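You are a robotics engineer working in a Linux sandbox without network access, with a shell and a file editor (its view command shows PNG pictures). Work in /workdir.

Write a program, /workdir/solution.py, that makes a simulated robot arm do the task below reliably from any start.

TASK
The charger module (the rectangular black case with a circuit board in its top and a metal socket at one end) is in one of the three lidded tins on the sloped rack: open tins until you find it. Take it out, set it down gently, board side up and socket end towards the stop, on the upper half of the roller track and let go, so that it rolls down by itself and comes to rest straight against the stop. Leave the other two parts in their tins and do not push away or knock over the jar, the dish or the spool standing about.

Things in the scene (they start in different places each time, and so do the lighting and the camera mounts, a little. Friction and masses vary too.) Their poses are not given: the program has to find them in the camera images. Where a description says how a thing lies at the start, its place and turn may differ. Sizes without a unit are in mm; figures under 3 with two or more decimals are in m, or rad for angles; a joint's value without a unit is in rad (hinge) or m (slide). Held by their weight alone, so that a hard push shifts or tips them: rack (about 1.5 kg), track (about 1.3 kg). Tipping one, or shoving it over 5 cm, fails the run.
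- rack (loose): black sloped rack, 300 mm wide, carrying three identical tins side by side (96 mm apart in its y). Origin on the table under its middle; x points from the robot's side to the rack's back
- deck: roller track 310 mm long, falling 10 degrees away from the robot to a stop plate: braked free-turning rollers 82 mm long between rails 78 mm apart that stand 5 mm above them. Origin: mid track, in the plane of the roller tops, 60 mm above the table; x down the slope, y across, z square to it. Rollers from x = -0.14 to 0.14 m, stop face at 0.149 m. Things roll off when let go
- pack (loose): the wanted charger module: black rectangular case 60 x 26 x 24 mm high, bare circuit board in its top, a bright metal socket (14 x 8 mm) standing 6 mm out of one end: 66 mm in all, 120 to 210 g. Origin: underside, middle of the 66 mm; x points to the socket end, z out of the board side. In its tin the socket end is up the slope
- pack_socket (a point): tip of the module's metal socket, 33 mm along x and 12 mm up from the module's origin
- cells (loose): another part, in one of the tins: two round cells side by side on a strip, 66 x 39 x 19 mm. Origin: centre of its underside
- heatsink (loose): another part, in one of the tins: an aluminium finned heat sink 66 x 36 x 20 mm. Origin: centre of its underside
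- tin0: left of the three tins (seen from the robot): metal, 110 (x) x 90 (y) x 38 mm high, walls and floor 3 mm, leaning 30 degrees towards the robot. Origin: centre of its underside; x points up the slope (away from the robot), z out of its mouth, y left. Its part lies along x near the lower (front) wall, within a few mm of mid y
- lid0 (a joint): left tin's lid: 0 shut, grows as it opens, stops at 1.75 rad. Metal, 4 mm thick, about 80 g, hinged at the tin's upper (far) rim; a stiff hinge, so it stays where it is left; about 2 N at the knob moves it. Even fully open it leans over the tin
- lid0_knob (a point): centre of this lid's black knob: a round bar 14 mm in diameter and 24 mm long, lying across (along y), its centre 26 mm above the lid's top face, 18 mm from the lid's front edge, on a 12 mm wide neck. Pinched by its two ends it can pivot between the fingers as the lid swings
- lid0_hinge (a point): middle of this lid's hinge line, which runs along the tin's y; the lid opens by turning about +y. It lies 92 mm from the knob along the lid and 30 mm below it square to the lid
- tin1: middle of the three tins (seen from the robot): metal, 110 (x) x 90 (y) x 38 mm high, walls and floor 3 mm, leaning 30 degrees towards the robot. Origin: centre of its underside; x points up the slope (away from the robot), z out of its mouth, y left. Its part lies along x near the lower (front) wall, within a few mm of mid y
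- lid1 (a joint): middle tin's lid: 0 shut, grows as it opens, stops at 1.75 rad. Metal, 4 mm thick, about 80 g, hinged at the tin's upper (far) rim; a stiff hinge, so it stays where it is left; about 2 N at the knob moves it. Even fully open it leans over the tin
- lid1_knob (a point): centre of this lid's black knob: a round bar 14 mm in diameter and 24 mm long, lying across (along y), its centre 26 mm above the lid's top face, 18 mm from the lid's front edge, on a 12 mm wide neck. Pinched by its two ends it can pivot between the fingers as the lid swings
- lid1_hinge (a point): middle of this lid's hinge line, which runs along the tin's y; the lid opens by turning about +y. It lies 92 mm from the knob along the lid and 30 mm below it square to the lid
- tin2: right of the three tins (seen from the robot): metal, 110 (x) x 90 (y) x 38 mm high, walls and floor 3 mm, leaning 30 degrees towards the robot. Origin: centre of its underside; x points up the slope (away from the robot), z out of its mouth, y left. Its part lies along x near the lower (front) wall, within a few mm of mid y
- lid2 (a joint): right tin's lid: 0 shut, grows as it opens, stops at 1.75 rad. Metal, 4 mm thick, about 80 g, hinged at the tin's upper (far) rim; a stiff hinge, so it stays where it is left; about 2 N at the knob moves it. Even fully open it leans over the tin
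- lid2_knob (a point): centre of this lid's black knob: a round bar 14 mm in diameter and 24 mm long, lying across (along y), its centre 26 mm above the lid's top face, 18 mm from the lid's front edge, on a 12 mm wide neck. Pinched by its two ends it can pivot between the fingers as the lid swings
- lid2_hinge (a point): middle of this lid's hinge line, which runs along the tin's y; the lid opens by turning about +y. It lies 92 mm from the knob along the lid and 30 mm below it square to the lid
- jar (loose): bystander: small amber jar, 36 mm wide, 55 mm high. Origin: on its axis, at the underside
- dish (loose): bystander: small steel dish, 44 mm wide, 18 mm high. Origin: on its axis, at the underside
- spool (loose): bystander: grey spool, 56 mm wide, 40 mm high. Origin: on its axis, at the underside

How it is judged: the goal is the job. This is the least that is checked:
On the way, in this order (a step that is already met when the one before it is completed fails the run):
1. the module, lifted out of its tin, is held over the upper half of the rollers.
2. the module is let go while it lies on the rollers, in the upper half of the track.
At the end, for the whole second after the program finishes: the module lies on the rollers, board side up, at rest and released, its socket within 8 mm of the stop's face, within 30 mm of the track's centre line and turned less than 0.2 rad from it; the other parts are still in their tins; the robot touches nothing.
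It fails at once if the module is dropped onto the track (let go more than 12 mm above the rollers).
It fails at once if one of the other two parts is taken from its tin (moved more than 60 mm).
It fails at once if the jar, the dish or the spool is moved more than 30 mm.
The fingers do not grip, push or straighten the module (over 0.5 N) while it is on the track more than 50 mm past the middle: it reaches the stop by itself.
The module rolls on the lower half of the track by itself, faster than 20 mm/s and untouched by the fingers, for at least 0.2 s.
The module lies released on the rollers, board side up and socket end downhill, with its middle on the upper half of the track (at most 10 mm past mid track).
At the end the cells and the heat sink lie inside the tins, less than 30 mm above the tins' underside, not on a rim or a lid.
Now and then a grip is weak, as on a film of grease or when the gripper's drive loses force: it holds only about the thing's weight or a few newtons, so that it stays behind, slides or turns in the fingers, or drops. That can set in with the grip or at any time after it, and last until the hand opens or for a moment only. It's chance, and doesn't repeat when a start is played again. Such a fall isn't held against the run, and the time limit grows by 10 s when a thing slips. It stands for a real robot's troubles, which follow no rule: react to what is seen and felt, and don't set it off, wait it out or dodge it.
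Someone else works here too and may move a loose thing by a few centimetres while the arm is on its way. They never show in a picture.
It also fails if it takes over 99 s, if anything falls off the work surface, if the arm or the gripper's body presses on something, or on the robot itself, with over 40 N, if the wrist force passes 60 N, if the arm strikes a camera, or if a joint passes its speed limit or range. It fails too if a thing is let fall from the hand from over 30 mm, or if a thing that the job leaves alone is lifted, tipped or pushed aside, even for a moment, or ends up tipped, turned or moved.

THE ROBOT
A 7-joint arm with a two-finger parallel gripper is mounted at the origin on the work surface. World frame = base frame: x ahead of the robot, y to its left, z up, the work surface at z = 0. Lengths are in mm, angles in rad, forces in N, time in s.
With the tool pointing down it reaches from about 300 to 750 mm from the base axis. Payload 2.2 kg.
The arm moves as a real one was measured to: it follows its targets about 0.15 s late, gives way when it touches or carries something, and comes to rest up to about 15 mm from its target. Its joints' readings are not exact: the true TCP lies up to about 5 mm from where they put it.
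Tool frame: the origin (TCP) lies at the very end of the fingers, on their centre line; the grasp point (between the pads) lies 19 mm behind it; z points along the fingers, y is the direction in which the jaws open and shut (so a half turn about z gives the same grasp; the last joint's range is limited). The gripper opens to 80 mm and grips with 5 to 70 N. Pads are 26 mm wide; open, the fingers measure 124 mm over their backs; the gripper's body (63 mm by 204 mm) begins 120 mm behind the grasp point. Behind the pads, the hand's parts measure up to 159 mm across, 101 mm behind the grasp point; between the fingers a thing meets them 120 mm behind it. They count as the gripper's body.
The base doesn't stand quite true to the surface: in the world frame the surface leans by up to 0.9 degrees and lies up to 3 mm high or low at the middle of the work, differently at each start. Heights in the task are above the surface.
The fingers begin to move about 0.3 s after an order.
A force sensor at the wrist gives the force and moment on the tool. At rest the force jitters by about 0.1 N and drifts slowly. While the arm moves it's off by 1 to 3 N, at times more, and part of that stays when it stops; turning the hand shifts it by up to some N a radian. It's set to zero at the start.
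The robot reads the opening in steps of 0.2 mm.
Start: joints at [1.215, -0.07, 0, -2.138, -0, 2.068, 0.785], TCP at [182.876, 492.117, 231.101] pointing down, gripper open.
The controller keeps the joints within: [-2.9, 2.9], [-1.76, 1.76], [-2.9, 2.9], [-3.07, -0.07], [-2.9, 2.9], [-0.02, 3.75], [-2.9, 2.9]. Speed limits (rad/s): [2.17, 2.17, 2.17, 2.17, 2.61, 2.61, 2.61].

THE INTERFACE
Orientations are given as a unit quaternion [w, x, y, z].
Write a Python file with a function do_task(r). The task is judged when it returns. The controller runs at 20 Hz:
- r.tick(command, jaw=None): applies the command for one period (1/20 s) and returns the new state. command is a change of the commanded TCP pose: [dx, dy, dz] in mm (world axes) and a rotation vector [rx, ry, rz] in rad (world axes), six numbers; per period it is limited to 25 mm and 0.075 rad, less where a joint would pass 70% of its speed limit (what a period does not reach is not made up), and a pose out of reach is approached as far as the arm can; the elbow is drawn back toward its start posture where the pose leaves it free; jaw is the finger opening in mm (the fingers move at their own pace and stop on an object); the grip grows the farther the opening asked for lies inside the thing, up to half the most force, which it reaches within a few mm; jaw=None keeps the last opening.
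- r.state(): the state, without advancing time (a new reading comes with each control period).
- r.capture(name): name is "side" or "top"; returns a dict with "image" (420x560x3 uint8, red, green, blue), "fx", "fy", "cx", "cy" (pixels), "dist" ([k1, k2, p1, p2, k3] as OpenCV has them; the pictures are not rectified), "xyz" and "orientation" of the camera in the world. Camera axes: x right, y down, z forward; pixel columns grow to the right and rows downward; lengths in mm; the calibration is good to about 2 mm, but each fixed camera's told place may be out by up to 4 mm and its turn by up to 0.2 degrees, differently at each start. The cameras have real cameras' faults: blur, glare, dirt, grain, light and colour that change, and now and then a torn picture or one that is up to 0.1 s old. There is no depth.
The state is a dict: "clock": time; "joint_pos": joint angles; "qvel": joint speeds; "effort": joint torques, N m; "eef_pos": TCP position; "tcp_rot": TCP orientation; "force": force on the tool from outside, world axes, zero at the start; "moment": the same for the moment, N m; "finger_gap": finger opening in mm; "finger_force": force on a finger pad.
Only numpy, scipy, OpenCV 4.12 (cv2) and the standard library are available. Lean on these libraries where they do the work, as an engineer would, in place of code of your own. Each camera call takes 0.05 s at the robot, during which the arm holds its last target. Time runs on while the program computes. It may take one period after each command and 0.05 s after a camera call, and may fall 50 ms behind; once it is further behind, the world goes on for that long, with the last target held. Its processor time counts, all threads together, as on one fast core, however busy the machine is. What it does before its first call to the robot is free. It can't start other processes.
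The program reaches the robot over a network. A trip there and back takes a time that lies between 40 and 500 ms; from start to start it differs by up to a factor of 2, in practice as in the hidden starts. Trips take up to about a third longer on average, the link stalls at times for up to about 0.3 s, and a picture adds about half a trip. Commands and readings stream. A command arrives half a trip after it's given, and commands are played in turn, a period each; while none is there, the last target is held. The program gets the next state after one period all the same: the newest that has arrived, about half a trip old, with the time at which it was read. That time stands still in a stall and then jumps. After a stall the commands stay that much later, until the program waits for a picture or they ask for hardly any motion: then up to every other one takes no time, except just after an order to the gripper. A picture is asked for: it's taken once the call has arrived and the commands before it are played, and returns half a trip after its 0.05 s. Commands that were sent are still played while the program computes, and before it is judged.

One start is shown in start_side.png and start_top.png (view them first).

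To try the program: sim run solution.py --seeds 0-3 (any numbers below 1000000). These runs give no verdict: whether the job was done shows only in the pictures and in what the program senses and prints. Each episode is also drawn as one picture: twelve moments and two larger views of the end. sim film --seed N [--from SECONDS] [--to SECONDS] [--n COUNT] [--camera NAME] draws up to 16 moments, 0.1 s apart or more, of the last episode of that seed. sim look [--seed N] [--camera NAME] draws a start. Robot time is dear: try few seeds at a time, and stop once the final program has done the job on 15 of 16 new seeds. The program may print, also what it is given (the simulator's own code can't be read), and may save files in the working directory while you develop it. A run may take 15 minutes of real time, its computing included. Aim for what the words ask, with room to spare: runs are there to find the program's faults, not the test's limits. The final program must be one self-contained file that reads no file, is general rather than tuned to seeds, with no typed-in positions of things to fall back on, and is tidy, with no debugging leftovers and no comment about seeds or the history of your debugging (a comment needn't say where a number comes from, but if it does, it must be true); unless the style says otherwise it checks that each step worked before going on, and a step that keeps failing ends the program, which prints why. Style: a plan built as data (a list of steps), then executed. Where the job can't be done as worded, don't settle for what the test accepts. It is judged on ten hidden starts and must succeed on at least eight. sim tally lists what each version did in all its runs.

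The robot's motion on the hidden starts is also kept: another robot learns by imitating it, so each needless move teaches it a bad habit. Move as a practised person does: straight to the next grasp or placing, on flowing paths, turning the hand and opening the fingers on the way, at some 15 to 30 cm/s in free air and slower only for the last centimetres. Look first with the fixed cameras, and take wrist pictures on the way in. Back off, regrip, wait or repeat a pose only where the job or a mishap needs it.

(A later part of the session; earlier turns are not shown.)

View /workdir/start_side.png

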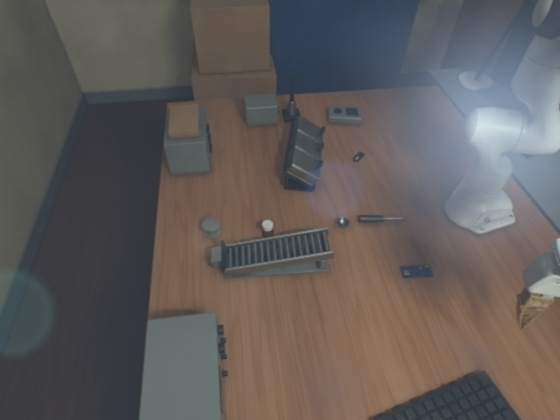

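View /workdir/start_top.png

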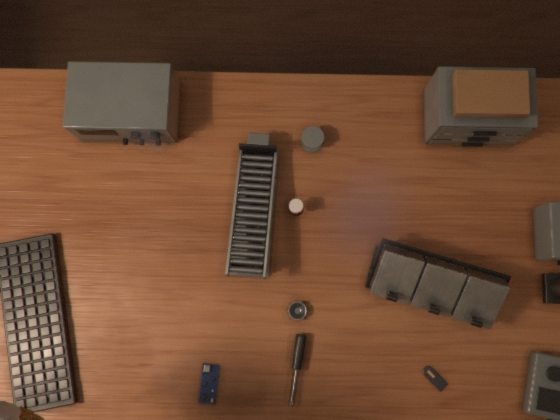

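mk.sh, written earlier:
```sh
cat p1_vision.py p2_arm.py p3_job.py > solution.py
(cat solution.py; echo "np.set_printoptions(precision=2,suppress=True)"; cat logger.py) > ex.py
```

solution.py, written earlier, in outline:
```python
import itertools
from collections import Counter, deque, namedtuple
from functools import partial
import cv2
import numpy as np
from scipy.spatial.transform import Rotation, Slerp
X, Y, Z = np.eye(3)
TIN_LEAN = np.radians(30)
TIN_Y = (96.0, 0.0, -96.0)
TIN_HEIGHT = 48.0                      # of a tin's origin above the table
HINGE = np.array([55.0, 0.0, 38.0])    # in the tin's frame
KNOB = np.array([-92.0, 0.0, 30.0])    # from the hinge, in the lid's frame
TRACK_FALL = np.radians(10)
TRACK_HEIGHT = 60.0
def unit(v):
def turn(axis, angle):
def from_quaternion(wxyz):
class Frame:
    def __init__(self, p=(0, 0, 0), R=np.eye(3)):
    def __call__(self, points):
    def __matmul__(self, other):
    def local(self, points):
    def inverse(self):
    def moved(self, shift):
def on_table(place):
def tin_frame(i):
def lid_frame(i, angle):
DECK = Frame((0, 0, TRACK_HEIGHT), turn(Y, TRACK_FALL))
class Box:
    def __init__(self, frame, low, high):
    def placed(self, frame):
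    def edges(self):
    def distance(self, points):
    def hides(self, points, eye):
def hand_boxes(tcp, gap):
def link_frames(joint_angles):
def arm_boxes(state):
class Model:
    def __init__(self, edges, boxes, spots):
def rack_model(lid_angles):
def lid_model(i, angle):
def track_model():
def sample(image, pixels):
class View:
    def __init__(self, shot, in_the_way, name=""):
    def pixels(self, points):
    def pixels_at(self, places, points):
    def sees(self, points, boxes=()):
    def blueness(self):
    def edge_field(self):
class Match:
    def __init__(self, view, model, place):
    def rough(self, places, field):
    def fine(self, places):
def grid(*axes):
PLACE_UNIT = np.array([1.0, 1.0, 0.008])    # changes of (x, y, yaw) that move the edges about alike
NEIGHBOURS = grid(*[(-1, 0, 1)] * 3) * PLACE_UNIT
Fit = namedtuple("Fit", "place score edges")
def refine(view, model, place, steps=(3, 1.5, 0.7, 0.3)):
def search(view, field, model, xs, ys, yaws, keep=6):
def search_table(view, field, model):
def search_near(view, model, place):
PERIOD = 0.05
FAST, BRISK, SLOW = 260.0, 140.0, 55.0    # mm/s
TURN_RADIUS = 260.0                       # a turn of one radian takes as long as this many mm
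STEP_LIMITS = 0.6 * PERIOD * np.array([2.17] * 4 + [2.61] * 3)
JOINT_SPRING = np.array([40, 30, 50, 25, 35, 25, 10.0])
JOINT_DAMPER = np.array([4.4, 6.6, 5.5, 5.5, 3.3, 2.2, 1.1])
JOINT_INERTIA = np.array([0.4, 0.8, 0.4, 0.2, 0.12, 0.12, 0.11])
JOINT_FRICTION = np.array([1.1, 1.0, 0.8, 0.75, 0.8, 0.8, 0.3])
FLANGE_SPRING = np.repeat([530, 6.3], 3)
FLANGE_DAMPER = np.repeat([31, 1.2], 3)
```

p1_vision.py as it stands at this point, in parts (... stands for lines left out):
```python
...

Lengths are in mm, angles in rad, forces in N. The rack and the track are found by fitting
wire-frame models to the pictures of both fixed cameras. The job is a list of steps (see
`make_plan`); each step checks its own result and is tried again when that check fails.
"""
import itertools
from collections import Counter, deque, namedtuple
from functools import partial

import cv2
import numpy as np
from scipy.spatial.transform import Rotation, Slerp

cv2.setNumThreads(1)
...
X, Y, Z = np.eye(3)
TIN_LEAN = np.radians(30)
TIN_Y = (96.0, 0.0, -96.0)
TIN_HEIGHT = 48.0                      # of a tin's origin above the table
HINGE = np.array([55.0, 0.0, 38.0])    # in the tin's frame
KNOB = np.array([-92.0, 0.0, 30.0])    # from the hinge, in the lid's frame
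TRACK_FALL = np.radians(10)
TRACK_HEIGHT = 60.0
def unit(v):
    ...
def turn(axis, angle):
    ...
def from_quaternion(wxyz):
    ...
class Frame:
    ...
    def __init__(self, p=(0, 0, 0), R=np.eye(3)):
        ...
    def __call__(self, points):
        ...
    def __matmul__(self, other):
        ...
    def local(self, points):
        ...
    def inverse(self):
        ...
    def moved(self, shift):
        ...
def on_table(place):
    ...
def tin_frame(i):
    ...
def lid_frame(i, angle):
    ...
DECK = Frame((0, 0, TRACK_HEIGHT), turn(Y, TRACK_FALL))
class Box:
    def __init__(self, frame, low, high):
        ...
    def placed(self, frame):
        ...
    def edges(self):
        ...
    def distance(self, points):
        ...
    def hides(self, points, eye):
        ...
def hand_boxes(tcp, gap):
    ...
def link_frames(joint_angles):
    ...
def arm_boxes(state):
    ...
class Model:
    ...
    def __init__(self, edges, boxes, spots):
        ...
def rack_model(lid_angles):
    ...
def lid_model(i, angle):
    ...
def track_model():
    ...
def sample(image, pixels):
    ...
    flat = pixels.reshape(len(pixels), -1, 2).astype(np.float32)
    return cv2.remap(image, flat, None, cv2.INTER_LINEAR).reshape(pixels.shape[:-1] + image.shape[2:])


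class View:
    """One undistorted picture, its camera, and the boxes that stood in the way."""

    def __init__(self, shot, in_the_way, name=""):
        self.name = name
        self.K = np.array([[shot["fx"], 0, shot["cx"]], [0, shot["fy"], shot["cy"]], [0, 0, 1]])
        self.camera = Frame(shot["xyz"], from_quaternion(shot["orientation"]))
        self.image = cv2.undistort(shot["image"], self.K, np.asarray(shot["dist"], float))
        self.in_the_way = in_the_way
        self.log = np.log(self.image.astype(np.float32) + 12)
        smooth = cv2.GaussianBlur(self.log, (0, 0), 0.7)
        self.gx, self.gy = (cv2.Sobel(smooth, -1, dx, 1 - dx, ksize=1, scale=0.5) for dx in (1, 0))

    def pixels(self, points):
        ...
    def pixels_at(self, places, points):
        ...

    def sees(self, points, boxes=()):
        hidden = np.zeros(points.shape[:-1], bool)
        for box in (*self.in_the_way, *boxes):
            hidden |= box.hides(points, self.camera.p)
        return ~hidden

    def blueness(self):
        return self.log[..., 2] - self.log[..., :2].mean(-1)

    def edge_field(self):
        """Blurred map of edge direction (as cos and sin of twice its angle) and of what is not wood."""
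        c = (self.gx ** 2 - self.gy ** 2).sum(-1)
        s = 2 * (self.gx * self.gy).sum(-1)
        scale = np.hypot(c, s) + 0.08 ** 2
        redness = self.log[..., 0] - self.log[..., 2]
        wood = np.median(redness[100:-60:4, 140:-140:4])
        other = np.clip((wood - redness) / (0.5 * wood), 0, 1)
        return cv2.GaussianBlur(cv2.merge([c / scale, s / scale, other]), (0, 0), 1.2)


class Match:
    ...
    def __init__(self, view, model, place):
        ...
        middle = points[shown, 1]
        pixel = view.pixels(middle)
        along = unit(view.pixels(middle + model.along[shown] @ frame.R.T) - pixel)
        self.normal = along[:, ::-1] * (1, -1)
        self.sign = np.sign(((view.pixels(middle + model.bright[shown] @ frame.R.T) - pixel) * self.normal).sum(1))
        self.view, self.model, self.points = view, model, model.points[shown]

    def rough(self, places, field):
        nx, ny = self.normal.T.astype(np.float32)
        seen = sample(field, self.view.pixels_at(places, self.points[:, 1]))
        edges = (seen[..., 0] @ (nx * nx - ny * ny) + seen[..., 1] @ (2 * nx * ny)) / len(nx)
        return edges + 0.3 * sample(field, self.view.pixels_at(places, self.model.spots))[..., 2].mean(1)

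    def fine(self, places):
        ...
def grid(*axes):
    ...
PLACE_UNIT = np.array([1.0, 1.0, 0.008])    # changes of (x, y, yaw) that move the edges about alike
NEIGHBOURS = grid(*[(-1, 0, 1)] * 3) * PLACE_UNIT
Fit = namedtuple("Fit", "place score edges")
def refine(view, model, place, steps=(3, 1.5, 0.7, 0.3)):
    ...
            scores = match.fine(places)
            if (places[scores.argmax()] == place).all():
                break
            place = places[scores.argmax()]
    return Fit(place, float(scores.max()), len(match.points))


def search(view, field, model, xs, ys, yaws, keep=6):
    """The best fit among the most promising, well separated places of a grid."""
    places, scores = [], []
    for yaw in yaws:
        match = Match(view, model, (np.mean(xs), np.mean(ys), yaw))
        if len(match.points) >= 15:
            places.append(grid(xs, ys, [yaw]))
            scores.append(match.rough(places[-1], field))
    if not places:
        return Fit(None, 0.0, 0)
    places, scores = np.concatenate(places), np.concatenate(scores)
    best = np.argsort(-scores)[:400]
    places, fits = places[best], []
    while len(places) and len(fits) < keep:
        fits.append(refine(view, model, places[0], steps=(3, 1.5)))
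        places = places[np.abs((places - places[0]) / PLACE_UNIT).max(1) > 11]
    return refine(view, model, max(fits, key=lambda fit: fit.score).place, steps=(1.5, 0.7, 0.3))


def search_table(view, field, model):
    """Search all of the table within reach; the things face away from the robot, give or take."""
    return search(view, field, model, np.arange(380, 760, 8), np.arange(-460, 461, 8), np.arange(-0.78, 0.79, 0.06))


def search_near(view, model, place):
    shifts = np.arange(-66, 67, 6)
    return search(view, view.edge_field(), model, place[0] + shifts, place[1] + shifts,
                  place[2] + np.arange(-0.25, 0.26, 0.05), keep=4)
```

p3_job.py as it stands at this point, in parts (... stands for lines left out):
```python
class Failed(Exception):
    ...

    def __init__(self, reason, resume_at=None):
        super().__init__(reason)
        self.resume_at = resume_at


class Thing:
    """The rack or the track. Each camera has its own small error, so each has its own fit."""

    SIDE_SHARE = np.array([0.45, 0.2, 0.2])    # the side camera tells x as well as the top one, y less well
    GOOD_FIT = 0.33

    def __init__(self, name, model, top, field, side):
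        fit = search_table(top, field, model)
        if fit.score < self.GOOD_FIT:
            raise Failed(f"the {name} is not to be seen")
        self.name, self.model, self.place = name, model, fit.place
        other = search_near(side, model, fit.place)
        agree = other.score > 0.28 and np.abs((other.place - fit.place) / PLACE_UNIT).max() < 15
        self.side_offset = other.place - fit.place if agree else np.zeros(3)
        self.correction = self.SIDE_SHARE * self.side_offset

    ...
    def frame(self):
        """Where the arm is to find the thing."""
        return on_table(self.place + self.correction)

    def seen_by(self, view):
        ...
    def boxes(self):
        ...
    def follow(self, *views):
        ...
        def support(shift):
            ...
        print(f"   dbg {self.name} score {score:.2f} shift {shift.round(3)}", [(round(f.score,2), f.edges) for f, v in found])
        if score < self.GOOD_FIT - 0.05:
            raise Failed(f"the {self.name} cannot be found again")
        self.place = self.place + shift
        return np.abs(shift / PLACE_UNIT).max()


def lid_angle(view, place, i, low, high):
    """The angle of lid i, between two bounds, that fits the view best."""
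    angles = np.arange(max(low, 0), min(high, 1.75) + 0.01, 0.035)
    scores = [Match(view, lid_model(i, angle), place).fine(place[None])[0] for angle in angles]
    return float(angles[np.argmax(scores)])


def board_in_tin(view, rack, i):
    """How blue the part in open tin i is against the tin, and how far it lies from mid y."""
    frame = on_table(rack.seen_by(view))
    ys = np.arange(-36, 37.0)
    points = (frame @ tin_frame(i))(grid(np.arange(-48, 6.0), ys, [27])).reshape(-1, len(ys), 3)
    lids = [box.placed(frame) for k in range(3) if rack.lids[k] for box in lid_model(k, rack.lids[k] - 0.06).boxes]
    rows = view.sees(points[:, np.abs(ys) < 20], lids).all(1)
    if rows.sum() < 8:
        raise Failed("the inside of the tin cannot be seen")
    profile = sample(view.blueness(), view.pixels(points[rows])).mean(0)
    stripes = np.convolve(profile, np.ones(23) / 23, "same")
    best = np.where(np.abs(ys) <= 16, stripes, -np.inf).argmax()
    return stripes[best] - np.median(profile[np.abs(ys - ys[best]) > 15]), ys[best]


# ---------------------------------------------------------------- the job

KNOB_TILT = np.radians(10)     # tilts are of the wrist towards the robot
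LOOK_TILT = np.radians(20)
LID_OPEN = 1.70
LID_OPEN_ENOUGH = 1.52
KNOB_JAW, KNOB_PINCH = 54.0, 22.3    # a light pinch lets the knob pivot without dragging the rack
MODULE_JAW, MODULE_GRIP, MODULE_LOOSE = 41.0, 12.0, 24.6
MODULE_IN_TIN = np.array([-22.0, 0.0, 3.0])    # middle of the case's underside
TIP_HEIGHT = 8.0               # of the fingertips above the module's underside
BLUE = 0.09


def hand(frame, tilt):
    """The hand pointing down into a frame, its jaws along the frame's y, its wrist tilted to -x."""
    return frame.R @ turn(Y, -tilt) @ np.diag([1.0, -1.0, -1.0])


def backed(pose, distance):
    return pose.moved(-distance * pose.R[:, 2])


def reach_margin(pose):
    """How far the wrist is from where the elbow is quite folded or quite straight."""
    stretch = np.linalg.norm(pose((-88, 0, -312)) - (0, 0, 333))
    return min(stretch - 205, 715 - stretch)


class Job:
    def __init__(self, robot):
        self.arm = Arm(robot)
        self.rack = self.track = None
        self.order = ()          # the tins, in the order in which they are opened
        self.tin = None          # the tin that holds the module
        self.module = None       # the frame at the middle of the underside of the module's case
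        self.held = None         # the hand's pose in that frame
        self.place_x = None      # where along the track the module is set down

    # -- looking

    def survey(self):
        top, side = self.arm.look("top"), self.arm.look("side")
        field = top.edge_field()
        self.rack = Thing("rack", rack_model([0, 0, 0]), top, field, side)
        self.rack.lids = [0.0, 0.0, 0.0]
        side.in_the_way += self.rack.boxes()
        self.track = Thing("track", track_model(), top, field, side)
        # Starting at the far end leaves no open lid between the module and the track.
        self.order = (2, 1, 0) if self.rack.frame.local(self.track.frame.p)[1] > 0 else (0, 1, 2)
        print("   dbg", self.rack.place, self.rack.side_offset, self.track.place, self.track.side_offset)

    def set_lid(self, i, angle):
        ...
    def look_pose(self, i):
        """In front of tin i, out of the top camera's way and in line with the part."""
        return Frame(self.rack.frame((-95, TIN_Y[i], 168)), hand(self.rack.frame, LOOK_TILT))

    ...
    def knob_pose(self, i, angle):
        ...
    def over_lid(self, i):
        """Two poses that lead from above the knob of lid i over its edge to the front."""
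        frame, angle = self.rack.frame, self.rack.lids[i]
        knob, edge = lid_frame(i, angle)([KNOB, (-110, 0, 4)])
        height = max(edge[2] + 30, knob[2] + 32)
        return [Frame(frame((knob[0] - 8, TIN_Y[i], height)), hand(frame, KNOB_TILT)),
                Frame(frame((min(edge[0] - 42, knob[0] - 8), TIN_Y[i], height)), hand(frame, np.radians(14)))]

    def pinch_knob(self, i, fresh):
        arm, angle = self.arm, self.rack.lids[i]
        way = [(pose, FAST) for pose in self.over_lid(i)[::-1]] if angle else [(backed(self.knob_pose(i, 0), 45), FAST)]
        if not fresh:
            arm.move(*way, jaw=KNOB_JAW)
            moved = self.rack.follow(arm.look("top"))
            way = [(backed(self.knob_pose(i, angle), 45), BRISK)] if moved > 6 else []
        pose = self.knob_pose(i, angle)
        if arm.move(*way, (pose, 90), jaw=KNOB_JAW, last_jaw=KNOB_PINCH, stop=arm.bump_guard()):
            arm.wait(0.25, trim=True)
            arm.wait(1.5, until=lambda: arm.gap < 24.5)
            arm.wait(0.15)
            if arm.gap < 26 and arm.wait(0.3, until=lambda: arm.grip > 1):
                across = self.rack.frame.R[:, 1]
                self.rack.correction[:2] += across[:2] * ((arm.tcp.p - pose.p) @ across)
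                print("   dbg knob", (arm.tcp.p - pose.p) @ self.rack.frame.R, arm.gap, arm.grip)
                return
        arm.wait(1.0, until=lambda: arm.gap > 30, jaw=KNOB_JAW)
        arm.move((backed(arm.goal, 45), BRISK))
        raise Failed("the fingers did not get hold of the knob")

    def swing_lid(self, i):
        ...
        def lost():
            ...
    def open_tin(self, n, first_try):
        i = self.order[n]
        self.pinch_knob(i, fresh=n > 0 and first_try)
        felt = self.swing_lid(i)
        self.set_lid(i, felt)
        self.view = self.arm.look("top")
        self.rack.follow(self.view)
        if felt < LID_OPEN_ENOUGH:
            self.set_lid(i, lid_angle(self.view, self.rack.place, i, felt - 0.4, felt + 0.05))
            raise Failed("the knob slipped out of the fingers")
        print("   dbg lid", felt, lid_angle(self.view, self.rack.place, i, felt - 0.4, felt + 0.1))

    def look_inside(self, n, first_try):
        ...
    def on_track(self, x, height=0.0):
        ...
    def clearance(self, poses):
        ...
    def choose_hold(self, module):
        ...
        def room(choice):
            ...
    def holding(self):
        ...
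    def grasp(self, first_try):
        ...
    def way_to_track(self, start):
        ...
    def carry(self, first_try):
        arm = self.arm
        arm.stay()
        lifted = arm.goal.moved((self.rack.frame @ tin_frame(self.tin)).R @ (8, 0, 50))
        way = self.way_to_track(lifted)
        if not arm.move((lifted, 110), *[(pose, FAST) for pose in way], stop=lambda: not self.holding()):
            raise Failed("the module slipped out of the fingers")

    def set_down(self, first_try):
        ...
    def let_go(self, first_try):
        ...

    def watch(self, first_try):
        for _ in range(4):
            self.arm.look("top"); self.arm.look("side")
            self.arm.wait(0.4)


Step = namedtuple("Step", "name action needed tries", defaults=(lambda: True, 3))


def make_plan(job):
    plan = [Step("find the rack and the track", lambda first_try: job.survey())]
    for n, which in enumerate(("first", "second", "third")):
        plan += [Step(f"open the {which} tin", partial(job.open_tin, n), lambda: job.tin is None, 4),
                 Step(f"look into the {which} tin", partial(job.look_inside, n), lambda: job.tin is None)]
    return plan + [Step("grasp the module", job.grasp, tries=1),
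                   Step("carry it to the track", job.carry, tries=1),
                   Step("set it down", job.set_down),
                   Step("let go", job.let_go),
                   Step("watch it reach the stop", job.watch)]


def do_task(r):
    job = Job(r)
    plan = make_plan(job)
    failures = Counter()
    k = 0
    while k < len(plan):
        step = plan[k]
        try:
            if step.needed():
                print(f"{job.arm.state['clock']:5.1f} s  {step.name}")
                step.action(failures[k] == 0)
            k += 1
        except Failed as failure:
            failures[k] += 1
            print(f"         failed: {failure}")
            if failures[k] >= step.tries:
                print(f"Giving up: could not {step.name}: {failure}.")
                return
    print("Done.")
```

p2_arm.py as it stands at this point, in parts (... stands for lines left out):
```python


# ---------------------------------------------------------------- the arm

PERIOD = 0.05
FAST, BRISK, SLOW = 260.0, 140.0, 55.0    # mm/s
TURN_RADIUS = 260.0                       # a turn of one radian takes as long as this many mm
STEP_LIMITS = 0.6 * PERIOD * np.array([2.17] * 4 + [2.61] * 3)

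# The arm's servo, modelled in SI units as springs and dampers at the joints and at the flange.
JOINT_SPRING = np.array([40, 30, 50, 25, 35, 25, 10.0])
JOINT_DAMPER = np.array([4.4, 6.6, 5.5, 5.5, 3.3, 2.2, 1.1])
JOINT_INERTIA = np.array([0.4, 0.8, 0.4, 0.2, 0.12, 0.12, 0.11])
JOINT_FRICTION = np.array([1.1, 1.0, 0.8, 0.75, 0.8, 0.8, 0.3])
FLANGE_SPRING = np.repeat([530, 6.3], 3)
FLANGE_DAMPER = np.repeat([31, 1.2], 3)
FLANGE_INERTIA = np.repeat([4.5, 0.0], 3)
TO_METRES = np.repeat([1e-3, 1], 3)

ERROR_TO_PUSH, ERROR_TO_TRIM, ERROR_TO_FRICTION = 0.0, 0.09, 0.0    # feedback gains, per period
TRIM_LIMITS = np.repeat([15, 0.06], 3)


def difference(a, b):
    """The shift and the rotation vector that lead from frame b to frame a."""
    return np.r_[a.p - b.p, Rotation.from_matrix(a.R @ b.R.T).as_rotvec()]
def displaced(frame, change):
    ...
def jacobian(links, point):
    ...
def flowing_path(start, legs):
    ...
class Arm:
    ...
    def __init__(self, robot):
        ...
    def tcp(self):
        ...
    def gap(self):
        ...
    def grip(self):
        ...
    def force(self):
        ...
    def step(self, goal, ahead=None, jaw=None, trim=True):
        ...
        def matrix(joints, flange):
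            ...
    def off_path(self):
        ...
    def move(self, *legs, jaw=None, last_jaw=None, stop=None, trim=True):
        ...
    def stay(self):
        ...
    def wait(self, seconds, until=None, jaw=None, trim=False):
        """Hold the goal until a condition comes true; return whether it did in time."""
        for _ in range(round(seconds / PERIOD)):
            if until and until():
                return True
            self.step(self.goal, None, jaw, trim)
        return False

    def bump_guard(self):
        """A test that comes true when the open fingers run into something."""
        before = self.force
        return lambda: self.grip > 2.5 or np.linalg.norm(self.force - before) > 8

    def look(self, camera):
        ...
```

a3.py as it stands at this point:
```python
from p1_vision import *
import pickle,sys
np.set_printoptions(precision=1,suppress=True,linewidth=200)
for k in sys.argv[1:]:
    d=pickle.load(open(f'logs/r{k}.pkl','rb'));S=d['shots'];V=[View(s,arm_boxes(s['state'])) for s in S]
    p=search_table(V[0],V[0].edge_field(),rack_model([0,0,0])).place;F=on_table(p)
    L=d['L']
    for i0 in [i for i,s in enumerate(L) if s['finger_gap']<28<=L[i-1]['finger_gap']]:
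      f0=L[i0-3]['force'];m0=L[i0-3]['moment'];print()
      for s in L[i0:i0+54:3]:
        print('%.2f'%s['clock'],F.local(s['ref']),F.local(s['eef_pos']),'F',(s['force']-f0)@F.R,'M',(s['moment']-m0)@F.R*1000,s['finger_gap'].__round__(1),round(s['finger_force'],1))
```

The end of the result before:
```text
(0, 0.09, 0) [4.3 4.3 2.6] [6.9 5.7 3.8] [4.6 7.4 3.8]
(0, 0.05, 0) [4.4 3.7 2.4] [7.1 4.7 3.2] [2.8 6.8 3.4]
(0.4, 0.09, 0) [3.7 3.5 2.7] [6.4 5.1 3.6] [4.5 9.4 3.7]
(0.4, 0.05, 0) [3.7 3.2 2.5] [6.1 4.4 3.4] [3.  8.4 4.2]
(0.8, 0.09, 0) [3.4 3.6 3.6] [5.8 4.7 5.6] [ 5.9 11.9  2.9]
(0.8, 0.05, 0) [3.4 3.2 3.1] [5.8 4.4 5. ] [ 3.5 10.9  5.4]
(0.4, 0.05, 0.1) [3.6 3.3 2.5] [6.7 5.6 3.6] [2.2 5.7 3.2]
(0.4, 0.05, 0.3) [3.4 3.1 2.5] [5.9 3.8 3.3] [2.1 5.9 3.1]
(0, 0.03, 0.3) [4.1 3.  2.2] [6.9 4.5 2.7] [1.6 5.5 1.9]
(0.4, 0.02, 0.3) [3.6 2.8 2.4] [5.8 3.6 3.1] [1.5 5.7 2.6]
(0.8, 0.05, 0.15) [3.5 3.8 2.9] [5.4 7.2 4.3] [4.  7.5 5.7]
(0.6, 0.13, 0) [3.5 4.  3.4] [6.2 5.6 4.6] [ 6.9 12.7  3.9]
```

```bash
cd /workdir; sed -i 's/= 0.0, 0.09, 0.0 /= 0.3, 0.04, 0.3 /' p2_arm.py
python3 - <<'E'
s=open('p1_vision.py').read()
s=s.replace('''    def blueness(self):
        return self.log[..., 2] - self.log[..., :2].mean(-1)

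''','''    def colours(self, points):
        return sample(self.image.astype(np.float32), self.pixels(points))

''')
s=s.replace('def __init__(self, shot, in_the_way, name=""):','def __init__(self, shot, in_the_way, name="top"):')
s+='''

def lid_angle(view, place, i, low, high):
    """The angle of lid i, between two bounds, that fits the view best."""
    angles = np.arange(max(low, 0), high, 0.035)
    scores = [Match(view, lid_model(i, angle), place).fine(place[None])[0] for angle in angles]
    return float(angles[np.argmax(scores)])


def blueness(colours):
    log = np.log(colours + 12)
    return log[..., 2] - log[..., :2].mean(-1)


BOARD_SPOTS = grid(np.linspace(-24, 24, 9), np.linspace(-9, 9, 5))
FLANK_SPOTS = grid(np.linspace(-24, 24, 9), (-23, -19, -15, 15, 19, 23))
END_SPOTS = grid((-37, -33, 33, 37), (-9, 0, 9))
Board = namedtuple("Board", "frame contrast colour flank_colour")


def find_board(view, surface, xs, ys, yaws, boxes=(), grey=-np.inf):
    """The place on a surface where a module would best explain a blue patch, or None if all is hidden.

    The frame found is at the middle of the case's underside. Colours less blue than grey count as grey.
    """
    places = grid(xs, ys, yaws)
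    low, high = places[:, :2].min(0) - 42, places[:, :2].max(0) + 42
    across, along = np.arange(low[1], high[1], 1.5), np.arange(low[0], high[0], 1.5)
    points = surface(grid(along, across, [24])).reshape(len(along), len(across), 3)
    colours = view.colours(points)
    seen = view.sees(points, boxes).astype(np.float32)
    chart = np.dstack([np.maximum(blueness(colours), grey) * seen, seen]).astype(np.float32)

    def cells(at, spots):
        c, s = np.cos(at[:, 2:]), np.sin(at[:, 2:])
        x, y = spots.T
        return np.dstack([at[:, 1:2] + s * x + c * y - low[1], at[:, :1] + c * x - s * y - low[0]]) / 1.5

    inside, flanks, ends = (sample(chart, cells(places, spots)).sum(1) for spots in (BOARD_SPOTS, FLANK_SPOTS, END_SPOTS))
    shown = (inside[:, 1] > 8) & (flanks[:, 1] > 8)
    if not shown.any():
        return None
    around = flanks + ends
    contrast = inside[:, 0] / (inside[:, 1] + 1e-6) - around[:, 0] / (around[:, 1] + 1e-6)
    best = np.where(shown, contrast, -np.inf).argmax()

    def colour(spots):
        at = cells(places[best:best + 1], spots)
        return np.average(sample(colours, at)[0], 0, sample(seen, at)[0])

    frame = surface @ Frame((*places[best, :2], 0), turn(Z, places[best, 2]))
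    return Board(frame, contrast[best], colour(BOARD_SPOTS), colour(FLANK_SPOTS))


def blue_evidence(board, black):
    """How much bluer a part is than any grey. Glare tints dark things, so black is measured too."""
    span = max(board.flank_colour[:2].mean() - black[:2].mean(), 1)
    shade = np.clip((board.colour[:2].mean() - black[:2].mean()) / span, 0, 1)
    grey = black + shade * (board.flank_colour - black)
    excess = (board.colour - board.flank_colour) @ (-0.5, -0.5, 1) / board.flank_colour.mean()
    return blueness(board.colour) - blueness(grey) + excess


def socket_forward(view, frame):
    """The module's frame turned so that x points to its socket, the end that is bright and not wood."""
    spots = grid((31.5, 33, 34.5), (-4, 0, 4), [16])
    ahead, behind = (view.colours(frame(spots * (side, 1, 1))[None])[..., 2].mean() for side in (1, -1))
    return frame if ahead >= behind else frame @ Frame(R=turn(Z, np.pi))
'''
open('p1_vision.py','w').write(s)
E
cat > p3_job.py <<'E'


# ---------------------------------------------------------------- what is known of the scene

class Failed(Exception):
    """A step did not work. The plan goes on at the step named by resume_at, or else tries it again."""

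    def __init__(self, reason, resume_at=None):
        super().__init__(reason)
        self.resume_at = resume_at


class Thing:
    """The rack or the track. Each camera has its own small error, so each has its own fit."""

    SIDE_SHARE = np.array([0.45, 0.2, 0.2])    # the side camera tells x as well as the top one, y less well
    GOOD_FIT = 0.3

    def __init__(self, name, model, top, side):
        fit = search_table(top, model)
        if fit.score < self.GOOD_FIT:
            raise Failed(f"the {name} is not to be seen")
        self.model, self.place = model, fit.place
        other = search_near(side, model, fit.place)
        agree = other.score > self.GOOD_FIT and np.abs((other.place - fit.place) / PLACE_UNIT).max() < 15
        self.side_offset = other.place - fit.place if agree else np.zeros(3)
        self.correction = self.SIDE_SHARE * self.side_offset
        print("   dbg", name, fit, other.place - fit.place, round(other.score, 2))

    @property
    def frame(self):
        """Where the arm is to find the thing."""
        return on_table(self.place + self.correction)

    def boxes(self):
        return [box.placed(on_table(self.place)) for box in self.model.boxes]

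    def follow(self, view):
        """Find the thing again, in case it was moved. Return how far it was, or None if it is hidden."""
        expected = self.place + (self.side_offset if view.name == "side" else 0)
        fit = refine(view, self.model, expected, steps=(1.5, 0.7, 0.3))
        other = search_near(view, self.model, expected)
        if other.score > fit.score + 0.06 and other.edges >= 40:
            fit = other
        print(f"   dbg follow {view.name} {fit.score:.2f} {fit.edges} {(fit.place - expected).round(3)} other {other.score:.2f}")
        if fit.score < self.GOOD_FIT or fit.edges < 40:
            return None
        self.place = self.place + fit.place - expected
        return np.abs((fit.place - expected) / PLACE_UNIT).max()


# ---------------------------------------------------------------- the job

KNOB_TILT, LOOK_TILT = np.radians([10, 20])    # of the wrist towards the robot
LID_OPEN, LID_OPEN_ENOUGH = 1.70, 1.52
KNOB_JAW, KNOB_PINCH = 54.0, 22.3      # a light pinch lets the knob pivot without dragging the rack
MODULE_JAW, MODULE_GRIP, RELEASE_JAW = 42.0, 12.0, 46.0
TIP_HEIGHT = 8.0                       # of the fingertips above the module's underside
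TIN_FLOOR = Frame(3 * Z)
CASE_IN_TIN = -22.0                    # x of the middle of the case, lying against the tin's front wall
CASE_AT_STOP = 113.0                   # x of the middle of the case, lying against the track's stop
SURELY_BLUE, FAINTLY_BLUE = 0.18, 0.07

OPEN_FIRST = "open the first tin"
FIND_AGAIN = "find the module again"
WATCH = "see the module rest at the stop"


def hand(frame, tilt):
    """The hand pointing down into a frame, its jaws along the frame's y, its wrist tilted to -x."""
    return frame.R @ turn(Y, -tilt) @ np.diag([1.0, -1.0, -1.0])


def backed(pose, distance):
    return pose.moved(-distance * pose.R[:, 2])


def reach_margin(pose):
    """How far the wrist is from where the elbow is quite folded or quite straight."""
    stretch = np.linalg.norm(pose((-88, 0, -312)) - (0, 0, 333))
    return min(stretch - 205, 715 - stretch)


class Job:
    """The actions that the plan's steps call, and what they have learnt so far."""

    def __init__(self, robot):
        self.arm = Arm(robot)
        self.rack = self.track = None
        self.first_view = self.view = None    # the first and the latest picture from the top
        self.order = ()                       # the tins, in the order in which they are opened
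        self.lids = [0.0, 0.0, 0.0]
        self.parts = {}                       # tin looked into: (blue evidence, its part's frame on the rack)
        self.tin = None                       # the tin chosen to take the module from
        self.module = None                    # the frame at the middle of the underside of its case
        self.in_tin = True                    # False once the module has fallen on the table
        self.confirmed = False                # whether the fingers have felt the module's width
        self.held = None                      # the hand's pose in the module's frame
        self.place_x = None                   # where along the track the module is set down

    # -- looking

    def survey(self, first_try):
        top, side = self.arm.look("top"), self.arm.look("side")
        self.first_view = top
        self.rack = Thing("rack", rack_model(self.lids), top, side)
        side.in_the_way += self.rack.boxes()
        self.track = Thing("track", track_model(), top, side)
        # Starting at the far end leaves no open lid between the module and the track.
        self.order = (2, 1, 0) if self.rack.frame.local(self.track.frame.p)[1] > 0 else (0, 1, 2)

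    def look_at_rack(self):
        """Take a picture from the top and return how far the rack has moved."""
        for _ in range(3):
            self.view = self.arm.look("top")
            moved = self.rack.follow(self.view)
            if moved is not None:
                return moved
        raise Failed("the rack cannot be made out")

    def look_pose(self, i):
        """In front of tin i, out of the top camera's way and in line with the part."""
        return Frame(self.rack.frame((-95, TIN_Y[i], 168)), hand(self.rack.frame, LOOK_TILT))

    def part_in_tin(self, i, xs, ys, yaws):
        """The blue evidence of the part in tin i in the latest picture, and its frame on the rack."""
        rack = on_table(self.rack.place)
        tin = rack @ tin_frame(i)
        lids = [box.placed(rack) for k, angle in enumerate(self.lids) if angle
                for box in lid_model(k, angle - 0.06).boxes]
        board = find_board(self.view, tin @ TIN_FLOOR, xs, ys, yaws, lids)
        if board is None:
            raise Failed("the inside of the tin cannot be seen")
        black = np.median(self.view.colours(tin(grid([60], np.arange(-40, 41, 2), [0]))[None])[0], 0)
        print("   dbg blue", i, round(blue_evidence(board, black), 3), tin.local(board.frame.p))
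        return blue_evidence(board, black), rack.inverse() @ board.frame

    def look_inside(self, n, first_try):
        i = self.order[n]
        if not first_try:
            self.look_at_rack()
        self.parts[i] = self.part_in_tin(i, [CASE_IN_TIN], np.arange(-10, 10.1), [0])
        if self.parts[i][0] > SURELY_BLUE:
            self.choose_tin(i)

    def choose_tin(self, i):
        self.tin, self.module = i, self.rack.frame @ self.parts[i][1]
        self.track.follow(self.view)

    def choose_likeliest(self, first_try):
        i = max(self.parts, key=lambda k: self.parts[k][0])
        if self.parts[i][0] < FAINTLY_BLUE:
            raise Failed("no tin shows the module's board")
        self.choose_tin(i)

    # -- the lids

    def set_lid(self, i, angle):
        self.lids[i] = angle
        self.rack.model = rack_model(self.lids)

    def knob_pose(self, i, angle):
        frame = self.rack.frame
        return backed(Frame((frame @ lid_frame(i, angle))(KNOB), hand(frame, KNOB_TILT)), -12)

    def over_lid(self, i):
        """Two poses that lead from above the knob of lid i over its edge to the front."""
        frame = self.rack.frame
        knob, edge = lid_frame(i, self.lids[i])([KNOB, (-110, 0, 4)])
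        height = max(edge[2], knob[2]) + 31
        return (Frame(frame((knob[0] - 8, TIN_Y[i], height)), hand(frame, KNOB_TILT)),
                Frame(frame((min(edge[0] - 42, knob[0] - 8), TIN_Y[i], height)), hand(frame, np.radians(14))))

    def pinch_knob(self, i, look_first):
        arm, angle = self.arm, self.lids[i]
        way = [(backed(self.knob_pose(i, angle), 45), FAST)]
        if angle and self.rack.frame.local(arm.goal.p)[0] < -85:
            way = [(pose, FAST) for pose in reversed(self.over_lid(i))]
        elif look_first:
            arm.move(*way, jaw=KNOB_JAW)
            way = [(backed(self.knob_pose(i, angle), 45), BRISK)] if self.look_at_rack() > 6 else []
        pose = self.knob_pose(i, angle)
        if arm.move(*way, (pose, 90), jaw=KNOB_JAW, last_jaw=KNOB_PINCH, stop=arm.bump_guard()):
            arm.wait(0.25, trim=True)
            arm.wait(1.5, until=lambda: arm.gap < 24.5)
            arm.wait(0.15)
            if arm.gap < 26 and arm.wait(0.3, until=lambda: arm.grip > 0.3):
                # The knob has centred the hand, which tells the arm's and the cameras' error across the rack.
                across = self.rack.frame.R[:, 1]
                self.rack.correction[:2] += across[:2] * ((arm.tcp.p - pose.p) @ across)
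                print("   dbg knob", (arm.tcp.p - pose.p) @ self.rack.frame.R, arm.gap, arm.grip)
                return
        arm.open(KNOB_JAW)
        arm.move((backed(pose, 45), BRISK))
        raise Failed("the fingers did not get hold of the knob")

    def swing_lid(self, i):
        """Carry the pinched knob round the hinge and let go, noting the angle at which it was last felt."""
        arm = self.arm
        arm.stay()
        angles = np.linspace(self.lids[i], LID_OPEN, 60)
        offset = arm.goal.p - self.knob_pose(i, angles[0]).p
        arc = [self.knob_pose(i, angle).moved(offset) for angle in angles]
        felt = deque([True] * 4, maxlen=4)

        def lost():
            felt.append(arm.grip > 0.3)
            if felt[-1]:
                self.lids[i] = angles[np.argmin([np.linalg.norm(pose.p - arm.tcp.p) for pose in arc])]
            return not any(felt)

        if arm.move(*[(pose, 125) for pose in arc[4::5]], last_jaw=RELEASE_JAW, stop=lost, trim=False):
            arm.wait(1.0, until=lambda: lost() or arm.gap > 23.5)
        arm.open(RELEASE_JAW, clear=27)
        self.set_lid(i, self.lids[i])

    def open_tin(self, n, first_try):
        i = self.order[n]
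        self.pinch_knob(i, look_first=n == 0 or not first_try)
        self.swing_lid(i)
        above, front = self.over_lid(i)
        self.arm.move((above, BRISK), (front, FAST), (self.look_pose(i), FAST))
        self.look_at_rack()
        felt = self.lids[i]
        self.set_lid(i, lid_angle(self.view, self.rack.place, i, felt - 0.35, felt + 0.06))
        print("   dbg lid", felt, self.lids[i])
        if self.lids[i] < LID_OPEN_ENOUGH and (felt < LID_OPEN_ENOUGH or self.lids[i] < 1.42):
            raise Failed("the knob slipped out of the fingers")

    # -- planning the hand's way

    def on_track(self, height=0.0):
        """The hand's pose when the module it holds is at a height above its spot on the rollers."""
        return self.track.frame @ DECK @ Frame((self.place_x, 0, height)) @ self.held

    def clearance(self, poses, fingers=True):
        """The least distance, over some poses, between the rack and the hand with or without its load."""
        boxes = hand_boxes(Frame(), MODULE_JAW)
        boxes = boxes + [Box(self.held.inverse(), (-30, -13, 0), (36, 13, 24))] if fingers else boxes[1:]
        points = self.rack.frame(self.rack.model.points.reshape(-1, 3))
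        local = np.array([pose.local(points) for pose in poses])
        return min(box.distance(local).min() for box in boxes)

    def choose_hold(self):
        """Choose the hand's lean on the module, and the spot on the track, that leave the arm most room."""
        def room(lean, x):
            self.held, self.place_x = Frame(TIP_HEIGHT * Z, hand(Frame(), lean)), x
            grasp, down, up = self.module @ self.held, self.on_track(), self.on_track(50)
            reach = min(map(reach_margin, (backed(grasp, 80), down, up)))
            clear = min(self.clearance([grasp], fingers=False), self.clearance([down, up]))
            return min(reach, 30) + 2 * min(clear, 25) - 10 * abs(lean + 0.14) - 0.03 * abs(x + 85)

        leans = (-0.24, -0.14, -0.05, 0.04) if self.in_tin else (-0.3, -0.14, 0.0, 0.17, 0.35)
        room(*max(itertools.product(leans, (-105, -85, -60, -40)), key=lambda choice: room(*choice)))
        print("   dbg hold", self.held.R[0], self.place_x)

    def route(self, start, end):
        """Legs of the shortest way from start to end that keeps clear of the rack, passing in front of it."""
        frame = self.rack.frame
        a, b = frame.local(start.p), frame.local(end.p)
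        turning = Slerp([0, 1], Rotation.from_matrix([start.R, end.R]))
        ways = []
        for x, z, share in itertools.product((a[0], -85, -115), (130, 160, 250), (0.6, 0.3)):
            first = Frame(frame((min(x, a[0]), a[1], max(z, a[2]))), start.R)
            corner = Frame(frame((min(x, b[0]), 0.2 * a[1] + 0.8 * b[1], max(z, b[2]))), turning(share).as_matrix())
            ways += [[first, end], [first, corner, end]]
        ways.sort(key=lambda way: sum(np.linalg.norm(q.p - p.p) for p, q in itertools.pairwise([start] + way)))
        most_room, best = -np.inf, None
        for way in ways:
            poses = [displaced(p, share * difference(q, p))
                     for p, q in itertools.pairwise(way) for share in np.linspace(0, 1, 12)]
            room = min(self.clearance(poses), min(map(reach_margin, way)) + 10)
            if room > most_room + 1:
                most_room, best = room, way
            if room > 22:
                break
        print("   dbg way", round(most_room), [frame.local(p.p).round() for p in best])
        return [(pose, FAST) for pose in best]

    # -- the module

    def holding(self):
        return 19 < self.arm.gap < 29

    def lose_module(self, reason):
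        self.module = None
        return Failed(reason, FIND_AGAIN)

    def grasp(self, first_try):
        arm, module = self.arm, self.module
        self.choose_hold()
        pose = module @ self.held
        above = pose.moved(52 * module.R[:, 2])
        if not self.in_tin:
            way = self.route(arm.goal, backed(pose, 110))
        elif abs(module.local(arm.goal.p)[1]) > 45:
            way = [(self.look_pose(self.tin), FAST)]
        else:
            way = []
        arrived = arm.move(*way, (above, 200), (pose, 70), jaw=MODULE_JAW, last_jaw=MODULE_GRIP, stop=arm.bump_guard())
        wrong_part = False
        if arrived or np.linalg.norm(arm.tcp.p - pose.p) < 10:
            arm.wait(0.2, jaw=MODULE_GRIP, trim=arrived)
            arm.wait(1.2, until=lambda: arm.grip > 20 or arm.gap < 17)
            arm.wait(0.3, until=lambda: arm.gap < 29)
            print("   dbg grasp", arrived, module.local(arm.tcp.p), arm.gap, arm.grip)
            if self.holding():
                self.confirmed = True
                self.held = Frame(module.local(arm.tcp.p)[2] * Z, self.held.R)
                return
            wrong_part = arm.gap > 29 and not self.confirmed
        arm.open(MODULE_JAW + 4, clear=MODULE_JAW)
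        if wrong_part:
            arm.move((above, BRISK), (self.look_pose(self.tin), FAST))
            self.parts[self.tin], self.tin = (-np.inf, None), None
            raise Failed("the part is too wide to be the module", OPEN_FIRST)
        raise self.lose_module("the fingers did not get round the module")

    def carry(self, first_try):
        arm = self.arm
        arm.stay()
        lifted = arm.goal.moved(self.module.R @ ((8, 0, 50) if self.in_tin else (0, 0, 70)))
        if not arm.move((lifted, 110), *self.route(lifted, self.on_track(40)), stop=lambda: not self.holding()):
            raise self.lose_module("the module slipped out of the fingers")

    def set_down(self, first_try):
        arm = self.arm
        if not first_try:
            arm.move((self.on_track(40), BRISK), jaw=MODULE_GRIP)
        side = arm.look("side")    # the arm hides the track from the top
        side.in_the_way += self.rack.boxes()
        moved = self.track.follow(side)
        way = [(self.on_track(35), BRISK)] if moved and moved > 6 else []
        up, free = self.track.frame.R @ DECK.R[:, 2], arm.force

        def pressing(least):
            return lambda: (arm.force - free) @ up > least or not self.holding()

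        def height():
            return (arm.tcp.p - self.on_track().p) @ up

        arm.move(*way, (self.on_track(14), 90), (self.on_track(-18), 25), stop=pressing(3.5))
        arm.wait(0.05)
        print("   dbg down", (arm.tcp.p - self.on_track().p) @ self.track.frame.R @ DECK.R, (arm.force - free) @ up)
        if self.holding() and height() > 8:
            # It has slid or turned in the fingers: a lighter grip lets the rollers lay it flat.
            arm.wait(0.35, jaw=arm.gap + 1.4)
            arm.move((self.on_track(-6), 25), stop=lambda: pressing(10)() or (pressing(3.5)() and height() < 4))
        if not self.holding():
            raise self.lose_module("the module slipped out of the fingers")
        if height() > 8 or not pressing(1.5)():
            raise Failed("the module does not lie on the rollers")

    def let_go(self, first_try):
        arm = self.arm
        if not arm.open(RELEASE_JAW, clear=31):
            raise Failed("the fingers do not open")
        self.leave_track()

    def leave_track(self):
        rise = self.arm.goal.moved(45 * Z)
        away = Frame(self.track.frame((self.place_x - 85, 0, rise.p[2] + 45)), hand(self.track.frame, 0.1))
        self.arm.move((rise, BRISK), *self.route(rise, away))

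    def module_on_track(self, view):
        """The module's (x, y, yaw) on the rollers, or None if it is not seen there."""
        deck = on_table(self.track.place) @ DECK
        board = find_board(view, deck, np.arange(-120, 126, 3), np.arange(-28, 29, 2), np.arange(-0.4, 0.41, 0.08),
                           grey=self.grey(view))
        print("   dbg on track", board and (board.contrast, deck.local(board.frame.p)))
        if board is None or board.contrast < FAINTLY_BLUE:
            return None
        seen = deck.inverse() @ board.frame
        return seen.p[0], seen.p[1], np.arctan2(seen.R[1, 0], seen.R[0, 0])

    def grey(self, view):
        """The blueness of bare metal in a view."""
        return float(np.median(blueness(view.colours(on_table(self.track.place)(self.track.model.spots)[None]))))

    def watch(self, first_try):
        last = None
        for _ in range(12):
            view = self.arm.look("top")
            seen = self.module_on_track(view)
            if seen and last and abs(seen[0] - last[0]) < 4 and seen[0] > CASE_AT_STOP - 9:
                print(f"         it rests at x {seen[0]:.0f} mm, y {seen[1]:.0f} mm, turned {seen[2]:.2f} rad")
                if abs(seen[2]) > 0.2:
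                    raise Failed("the module lies askew at the stop, where it may not be touched")
                return
            last = seen
        raise Failed("the module is not seen at the stop")

    # -- after a slip

    def find_again(self, first_try):
        arm = self.arm
        if self.in_tin and self.find_in_tin():
            return
        lost_at = arm.goal.p
        bearing = np.arctan2(lost_at[1], lost_at[0])
        aside = on_table((0, 0, bearing + np.copysign(0.35, bearing)))
        lifted = Frame((*lost_at[:2], max(lost_at[2], 110)), arm.goal.R)
        arm.move((lifted, BRISK), *self.route(lifted, Frame(aside((390, 0, 240)), hand(aside, 0.25))), jaw=MODULE_JAW)
        self.look_at_rack()
        self.track.follow(self.view)
        if self.module_on_track(self.view):
            raise Failed("it has fallen on the rollers", WATCH)
        self.in_tin = False
        self.find_on_table()

    def find_in_tin(self):
        arm, tin = self.arm, self.rack.frame @ tin_frame(self.tin)
        x, y, z = tin.local(arm.goal.p)
        if abs(y) > 70:
            return False
        arm.move((Frame(tin((x, y, max(z, 60))), arm.goal.R), BRISK), (self.look_pose(self.tin), FAST), jaw=MODULE_JAW)
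        self.look_at_rack()
        evidence, part = self.part_in_tin(self.tin, CASE_IN_TIN + np.arange(0, 25, 3), np.arange(-24, 24.1, 1.5),
                                          np.arange(-0.6, 0.61, 0.075))
        if evidence > min(SURELY_BLUE, 0.6 * self.parts[self.tin][0]):
            self.module = self.rack.frame @ part
        return self.module is not None

    def find_on_table(self):
        """Look for a blue patch that was not there at the start, and check that it can be picked up."""
        view, grey = self.view, self.grey(self.view)
        points = grid(np.arange(280, 780, 4), np.arange(-480, 480, 4), [24]).reshape(125, -1, 3)
        boxes = self.rack.boxes() + self.track.boxes()
        now, before = (np.clip(blueness(v.colours(points)) - self.grey(v), 0, 0.25) for v in (view, self.first_view))
        gain = cv2.blur((now - before) * view.sees(points, boxes), (6, 6))
        x, y, _ = points[np.unravel_index(gain.argmax(), gain.shape)]
        near = np.arange(-22, 22.1, 2)
        board = find_board(view, Frame(), x + near, y + near, np.arange(0, np.pi, 0.07), boxes, grey)
        print("   dbg table", x, y, gain.max(), board and (board.contrast, board.frame.p))
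        if board is None or board.contrast < FAINTLY_BLUE:
            raise Failed("the module is not to be seen with its board side up")
        frame = socket_forward(view, board.frame)
        if frame.R[:, 0] @ unit(frame.p) < -0.35:
            raise Failed("the module has fallen with its socket towards the robot, beyond the wrist's range")

        def clutter(shift):
            spots = grid(shift + np.linspace(-14, 14, 8), (-30, -26, -22, 22, 26, 30), [12])
            return sample(view.edge_field, view.pixels(frame(spots))[None])[..., 2].mean()

        shift = min((0, -6, 6, -12, 12), key=lambda shift: clutter(shift) + 0.004 * abs(shift))
        print("   dbg table", frame.R[:, 0], shift, clutter(shift))
        if clutter(shift) > 0.4:
            raise Failed("the module lies too close to something else to be picked up")
        self.module = (frame @ Frame(shift * X)).moved(self.rack.frame.p - on_table(self.rack.place).p)


# ---------------------------------------------------------------- the plan

Step = namedtuple("Step", "name action needed tries", defaults=(lambda: True, 3))


def make_plan(job):
    def unsearched(n):
        return job.tin is None and job.order[n] not in job.parts

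    plan = [Step("find the rack and the track", job.survey)]
    for n, which in enumerate(("first", "second", "third")):
        plan += [Step(f"open the {which} tin", partial(job.open_tin, n), partial(unsearched, n), 4),
                 Step(f"look into the {which} tin", partial(job.look_inside, n), partial(unsearched, n))]
    return plan + [Step("choose the likeliest tin", job.choose_likeliest, lambda: job.tin is None, 1),
                   Step(FIND_AGAIN, job.find_again, lambda: job.module is None, 2),
                   Step("grasp the module", job.grasp, tries=4),
                   Step("carry the module to the track", job.carry, tries=4),
                   Step("set the module down", job.set_down),
                   Step("let go", job.let_go),
                   Step(WATCH, job.watch, tries=1)]


def do_task(r):
    job = Job(r)
    plan = make_plan(job)
    names = [step.name for step in plan]
    failures = Counter()
    k = 0
    while k < len(plan):
        step = plan[k]
        try:
            if step.needed():
                print(f"{job.arm.state['clock']:5.1f} s  {step.name}")
                step.action(first_try=failures[k] == 0)
            k += 1
        except Failed as failure:
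            failures[k] += 1
            if failures[k] >= step.tries:
                print(f"Giving up. Could not {step.name}: {failure}.")
                return
            print(f"         {failure}")
            k = names.index(failure.resume_at or step.name)
    print("Done.")
E
python3 - <<'E'
s=open('p1_vision.py').read()
s=s.replace('    def edge_field(self):','    @cached_property\n    def edge_field(self):').replace('import partial','import cached_property, partial')
s=s.replace('def rough(self, places, field):\n','def rough(self, places):\n        field = self.view.edge_field\n').replace('def search(view, field, model','def search(view, model').replace('match.rough(places[-1], field)','match.rough(places[-1])').replace('search_table(view, field, model)','search_table(view, model)').replace('search(view, field, model,','search(view, model,').replace('search(view, view.edge_field(), model','search(view, model')
open('p1_vision.py','w').write(s)
s=open('p2_arm.py').read()
s=s.replace('''    def bump_guard(self):''','''    def open(self, jaw, clear=30):
        """Open the fingers and wait until their gap is clear; return whether it came to be."""
        return self.wait(1.5, until=lambda: self.gap > clear, jaw=jaw)

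    def bump_guard(self):''')
s=s.replace('''        for _ in range(round(seconds / PERIOD)):
            if until and until():''','''        for k in range(round(seconds / PERIOD)):
            if until and until() and (k or jaw is None):''')
s=s.replace('FAST, BRISK, SLOW = 260.0, 140.0, 55.0    # mm/s','FAST, BRISK = 260.0, 140.0                # mm/s')
open('p2_arm.py','w').write(s)
E
sh mk.sh; cat > a9.py <<'E'
from solution import *
import pickle,time,types
np.set_printoptions(precision=2,suppress=True,linewidth=200)
def mk(k,j,ang):
    S=pickle.load(open(f'logs/r{k}.pkl','rb'))['shots'];V=[View(s,arm_boxes(s['state']),s['name']) for s in S]
    job=Job(types.SimpleNamespace(state=lambda:S[0]['state']));job.arm.look=lambda n:V[n=='side']
    import io,contextlib
    with contextlib.redirect_stdout(io.StringIO()):
        job.survey(True)
        for i in range(3): job.set_lid(i,ang[i])
        job.arm.look=lambda n:V[j];job.look_at_rack()
    return job
cases=[(0,7,[1.5,1.58,1.47],[0,1,2],1),(1,7,[1.47,1.58,1.47],[0,1,2],0),(2,7,[1.47,1.6,1.44],[0,1,2],1),(3,7,[1.5,1.6,1.4],[0,1,2],0),(6,4,[1.63,1.6,0],[0,1],1),(7,5,[1.6]*3,[0,1,2],0),(8,3,[1.65,0,0],[0],2),(8,4,[1.65,1.6,0],[0,1],2),(9,4,[1.65,1.65,0],[0,1],1),(10,4,[0,1.62,1.65],[1,2],1),(11,5,[1.65]*3,[0,1,2],0)]
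if __name__=='__main__':
  for k,j,ang,tins,mod in cases:
    job=mk(k,j,ang);print(k,'mod',mod)
    for i in tins: job.part_in_tin(i,[-22],np.arange(-10,10.1),[0])
    if mod in tins: print(job.part_in_tin(mod,CASE_IN_TIN + np.arange(0, 25, 3), np.arange(-24, 24.1, 1.5),np.arange(-0.6, 0.61, 0.075))[1].R[1,0])
  for k,ang in ((9,[1.65,1.65,0]),(10,[0,1.62,1.65]),(11,[1.65]*3)):
    job=mk(k,-3,ang);t=time.process_time();print(job.module_on_track(job.view),time.process_time()-t)
    try: job.find_on_table()
    except Failed as e: print(e)
    print(time.process_time()-t)
  for k,ang in ((6,[1.63,1.6,0]),(7,[1.6]*3)):
    job=mk(k,-2,ang);job.track.follow(job.view);print(job.module_on_track(job.view))
E
OMP_NUM_THREADS=1 python3 a9.py
```

```text
0 mod 1
   dbg blue 0 0.0 [-22.   1.   3.]
   dbg blue 1 0.736 [-22.   0.   3.]
Traceback (most recent call last):
  File "/workdir/a9.py", line 17, in <module>
    for i in tins: job.part_in_tin(i,[-22],np.arange(-10,10.1),[0])
                   ~~~~~~~~~~~~~~~^^^^^^^^^^^^^^^^^^^^^^^^^^^^^^^^^
  File "/workdir/solution.py", line 691, in part_in_tin
    raise Failed("the inside of the tin cannot be seen")
solution.Failed: the inside of the tin cannot be seen
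```

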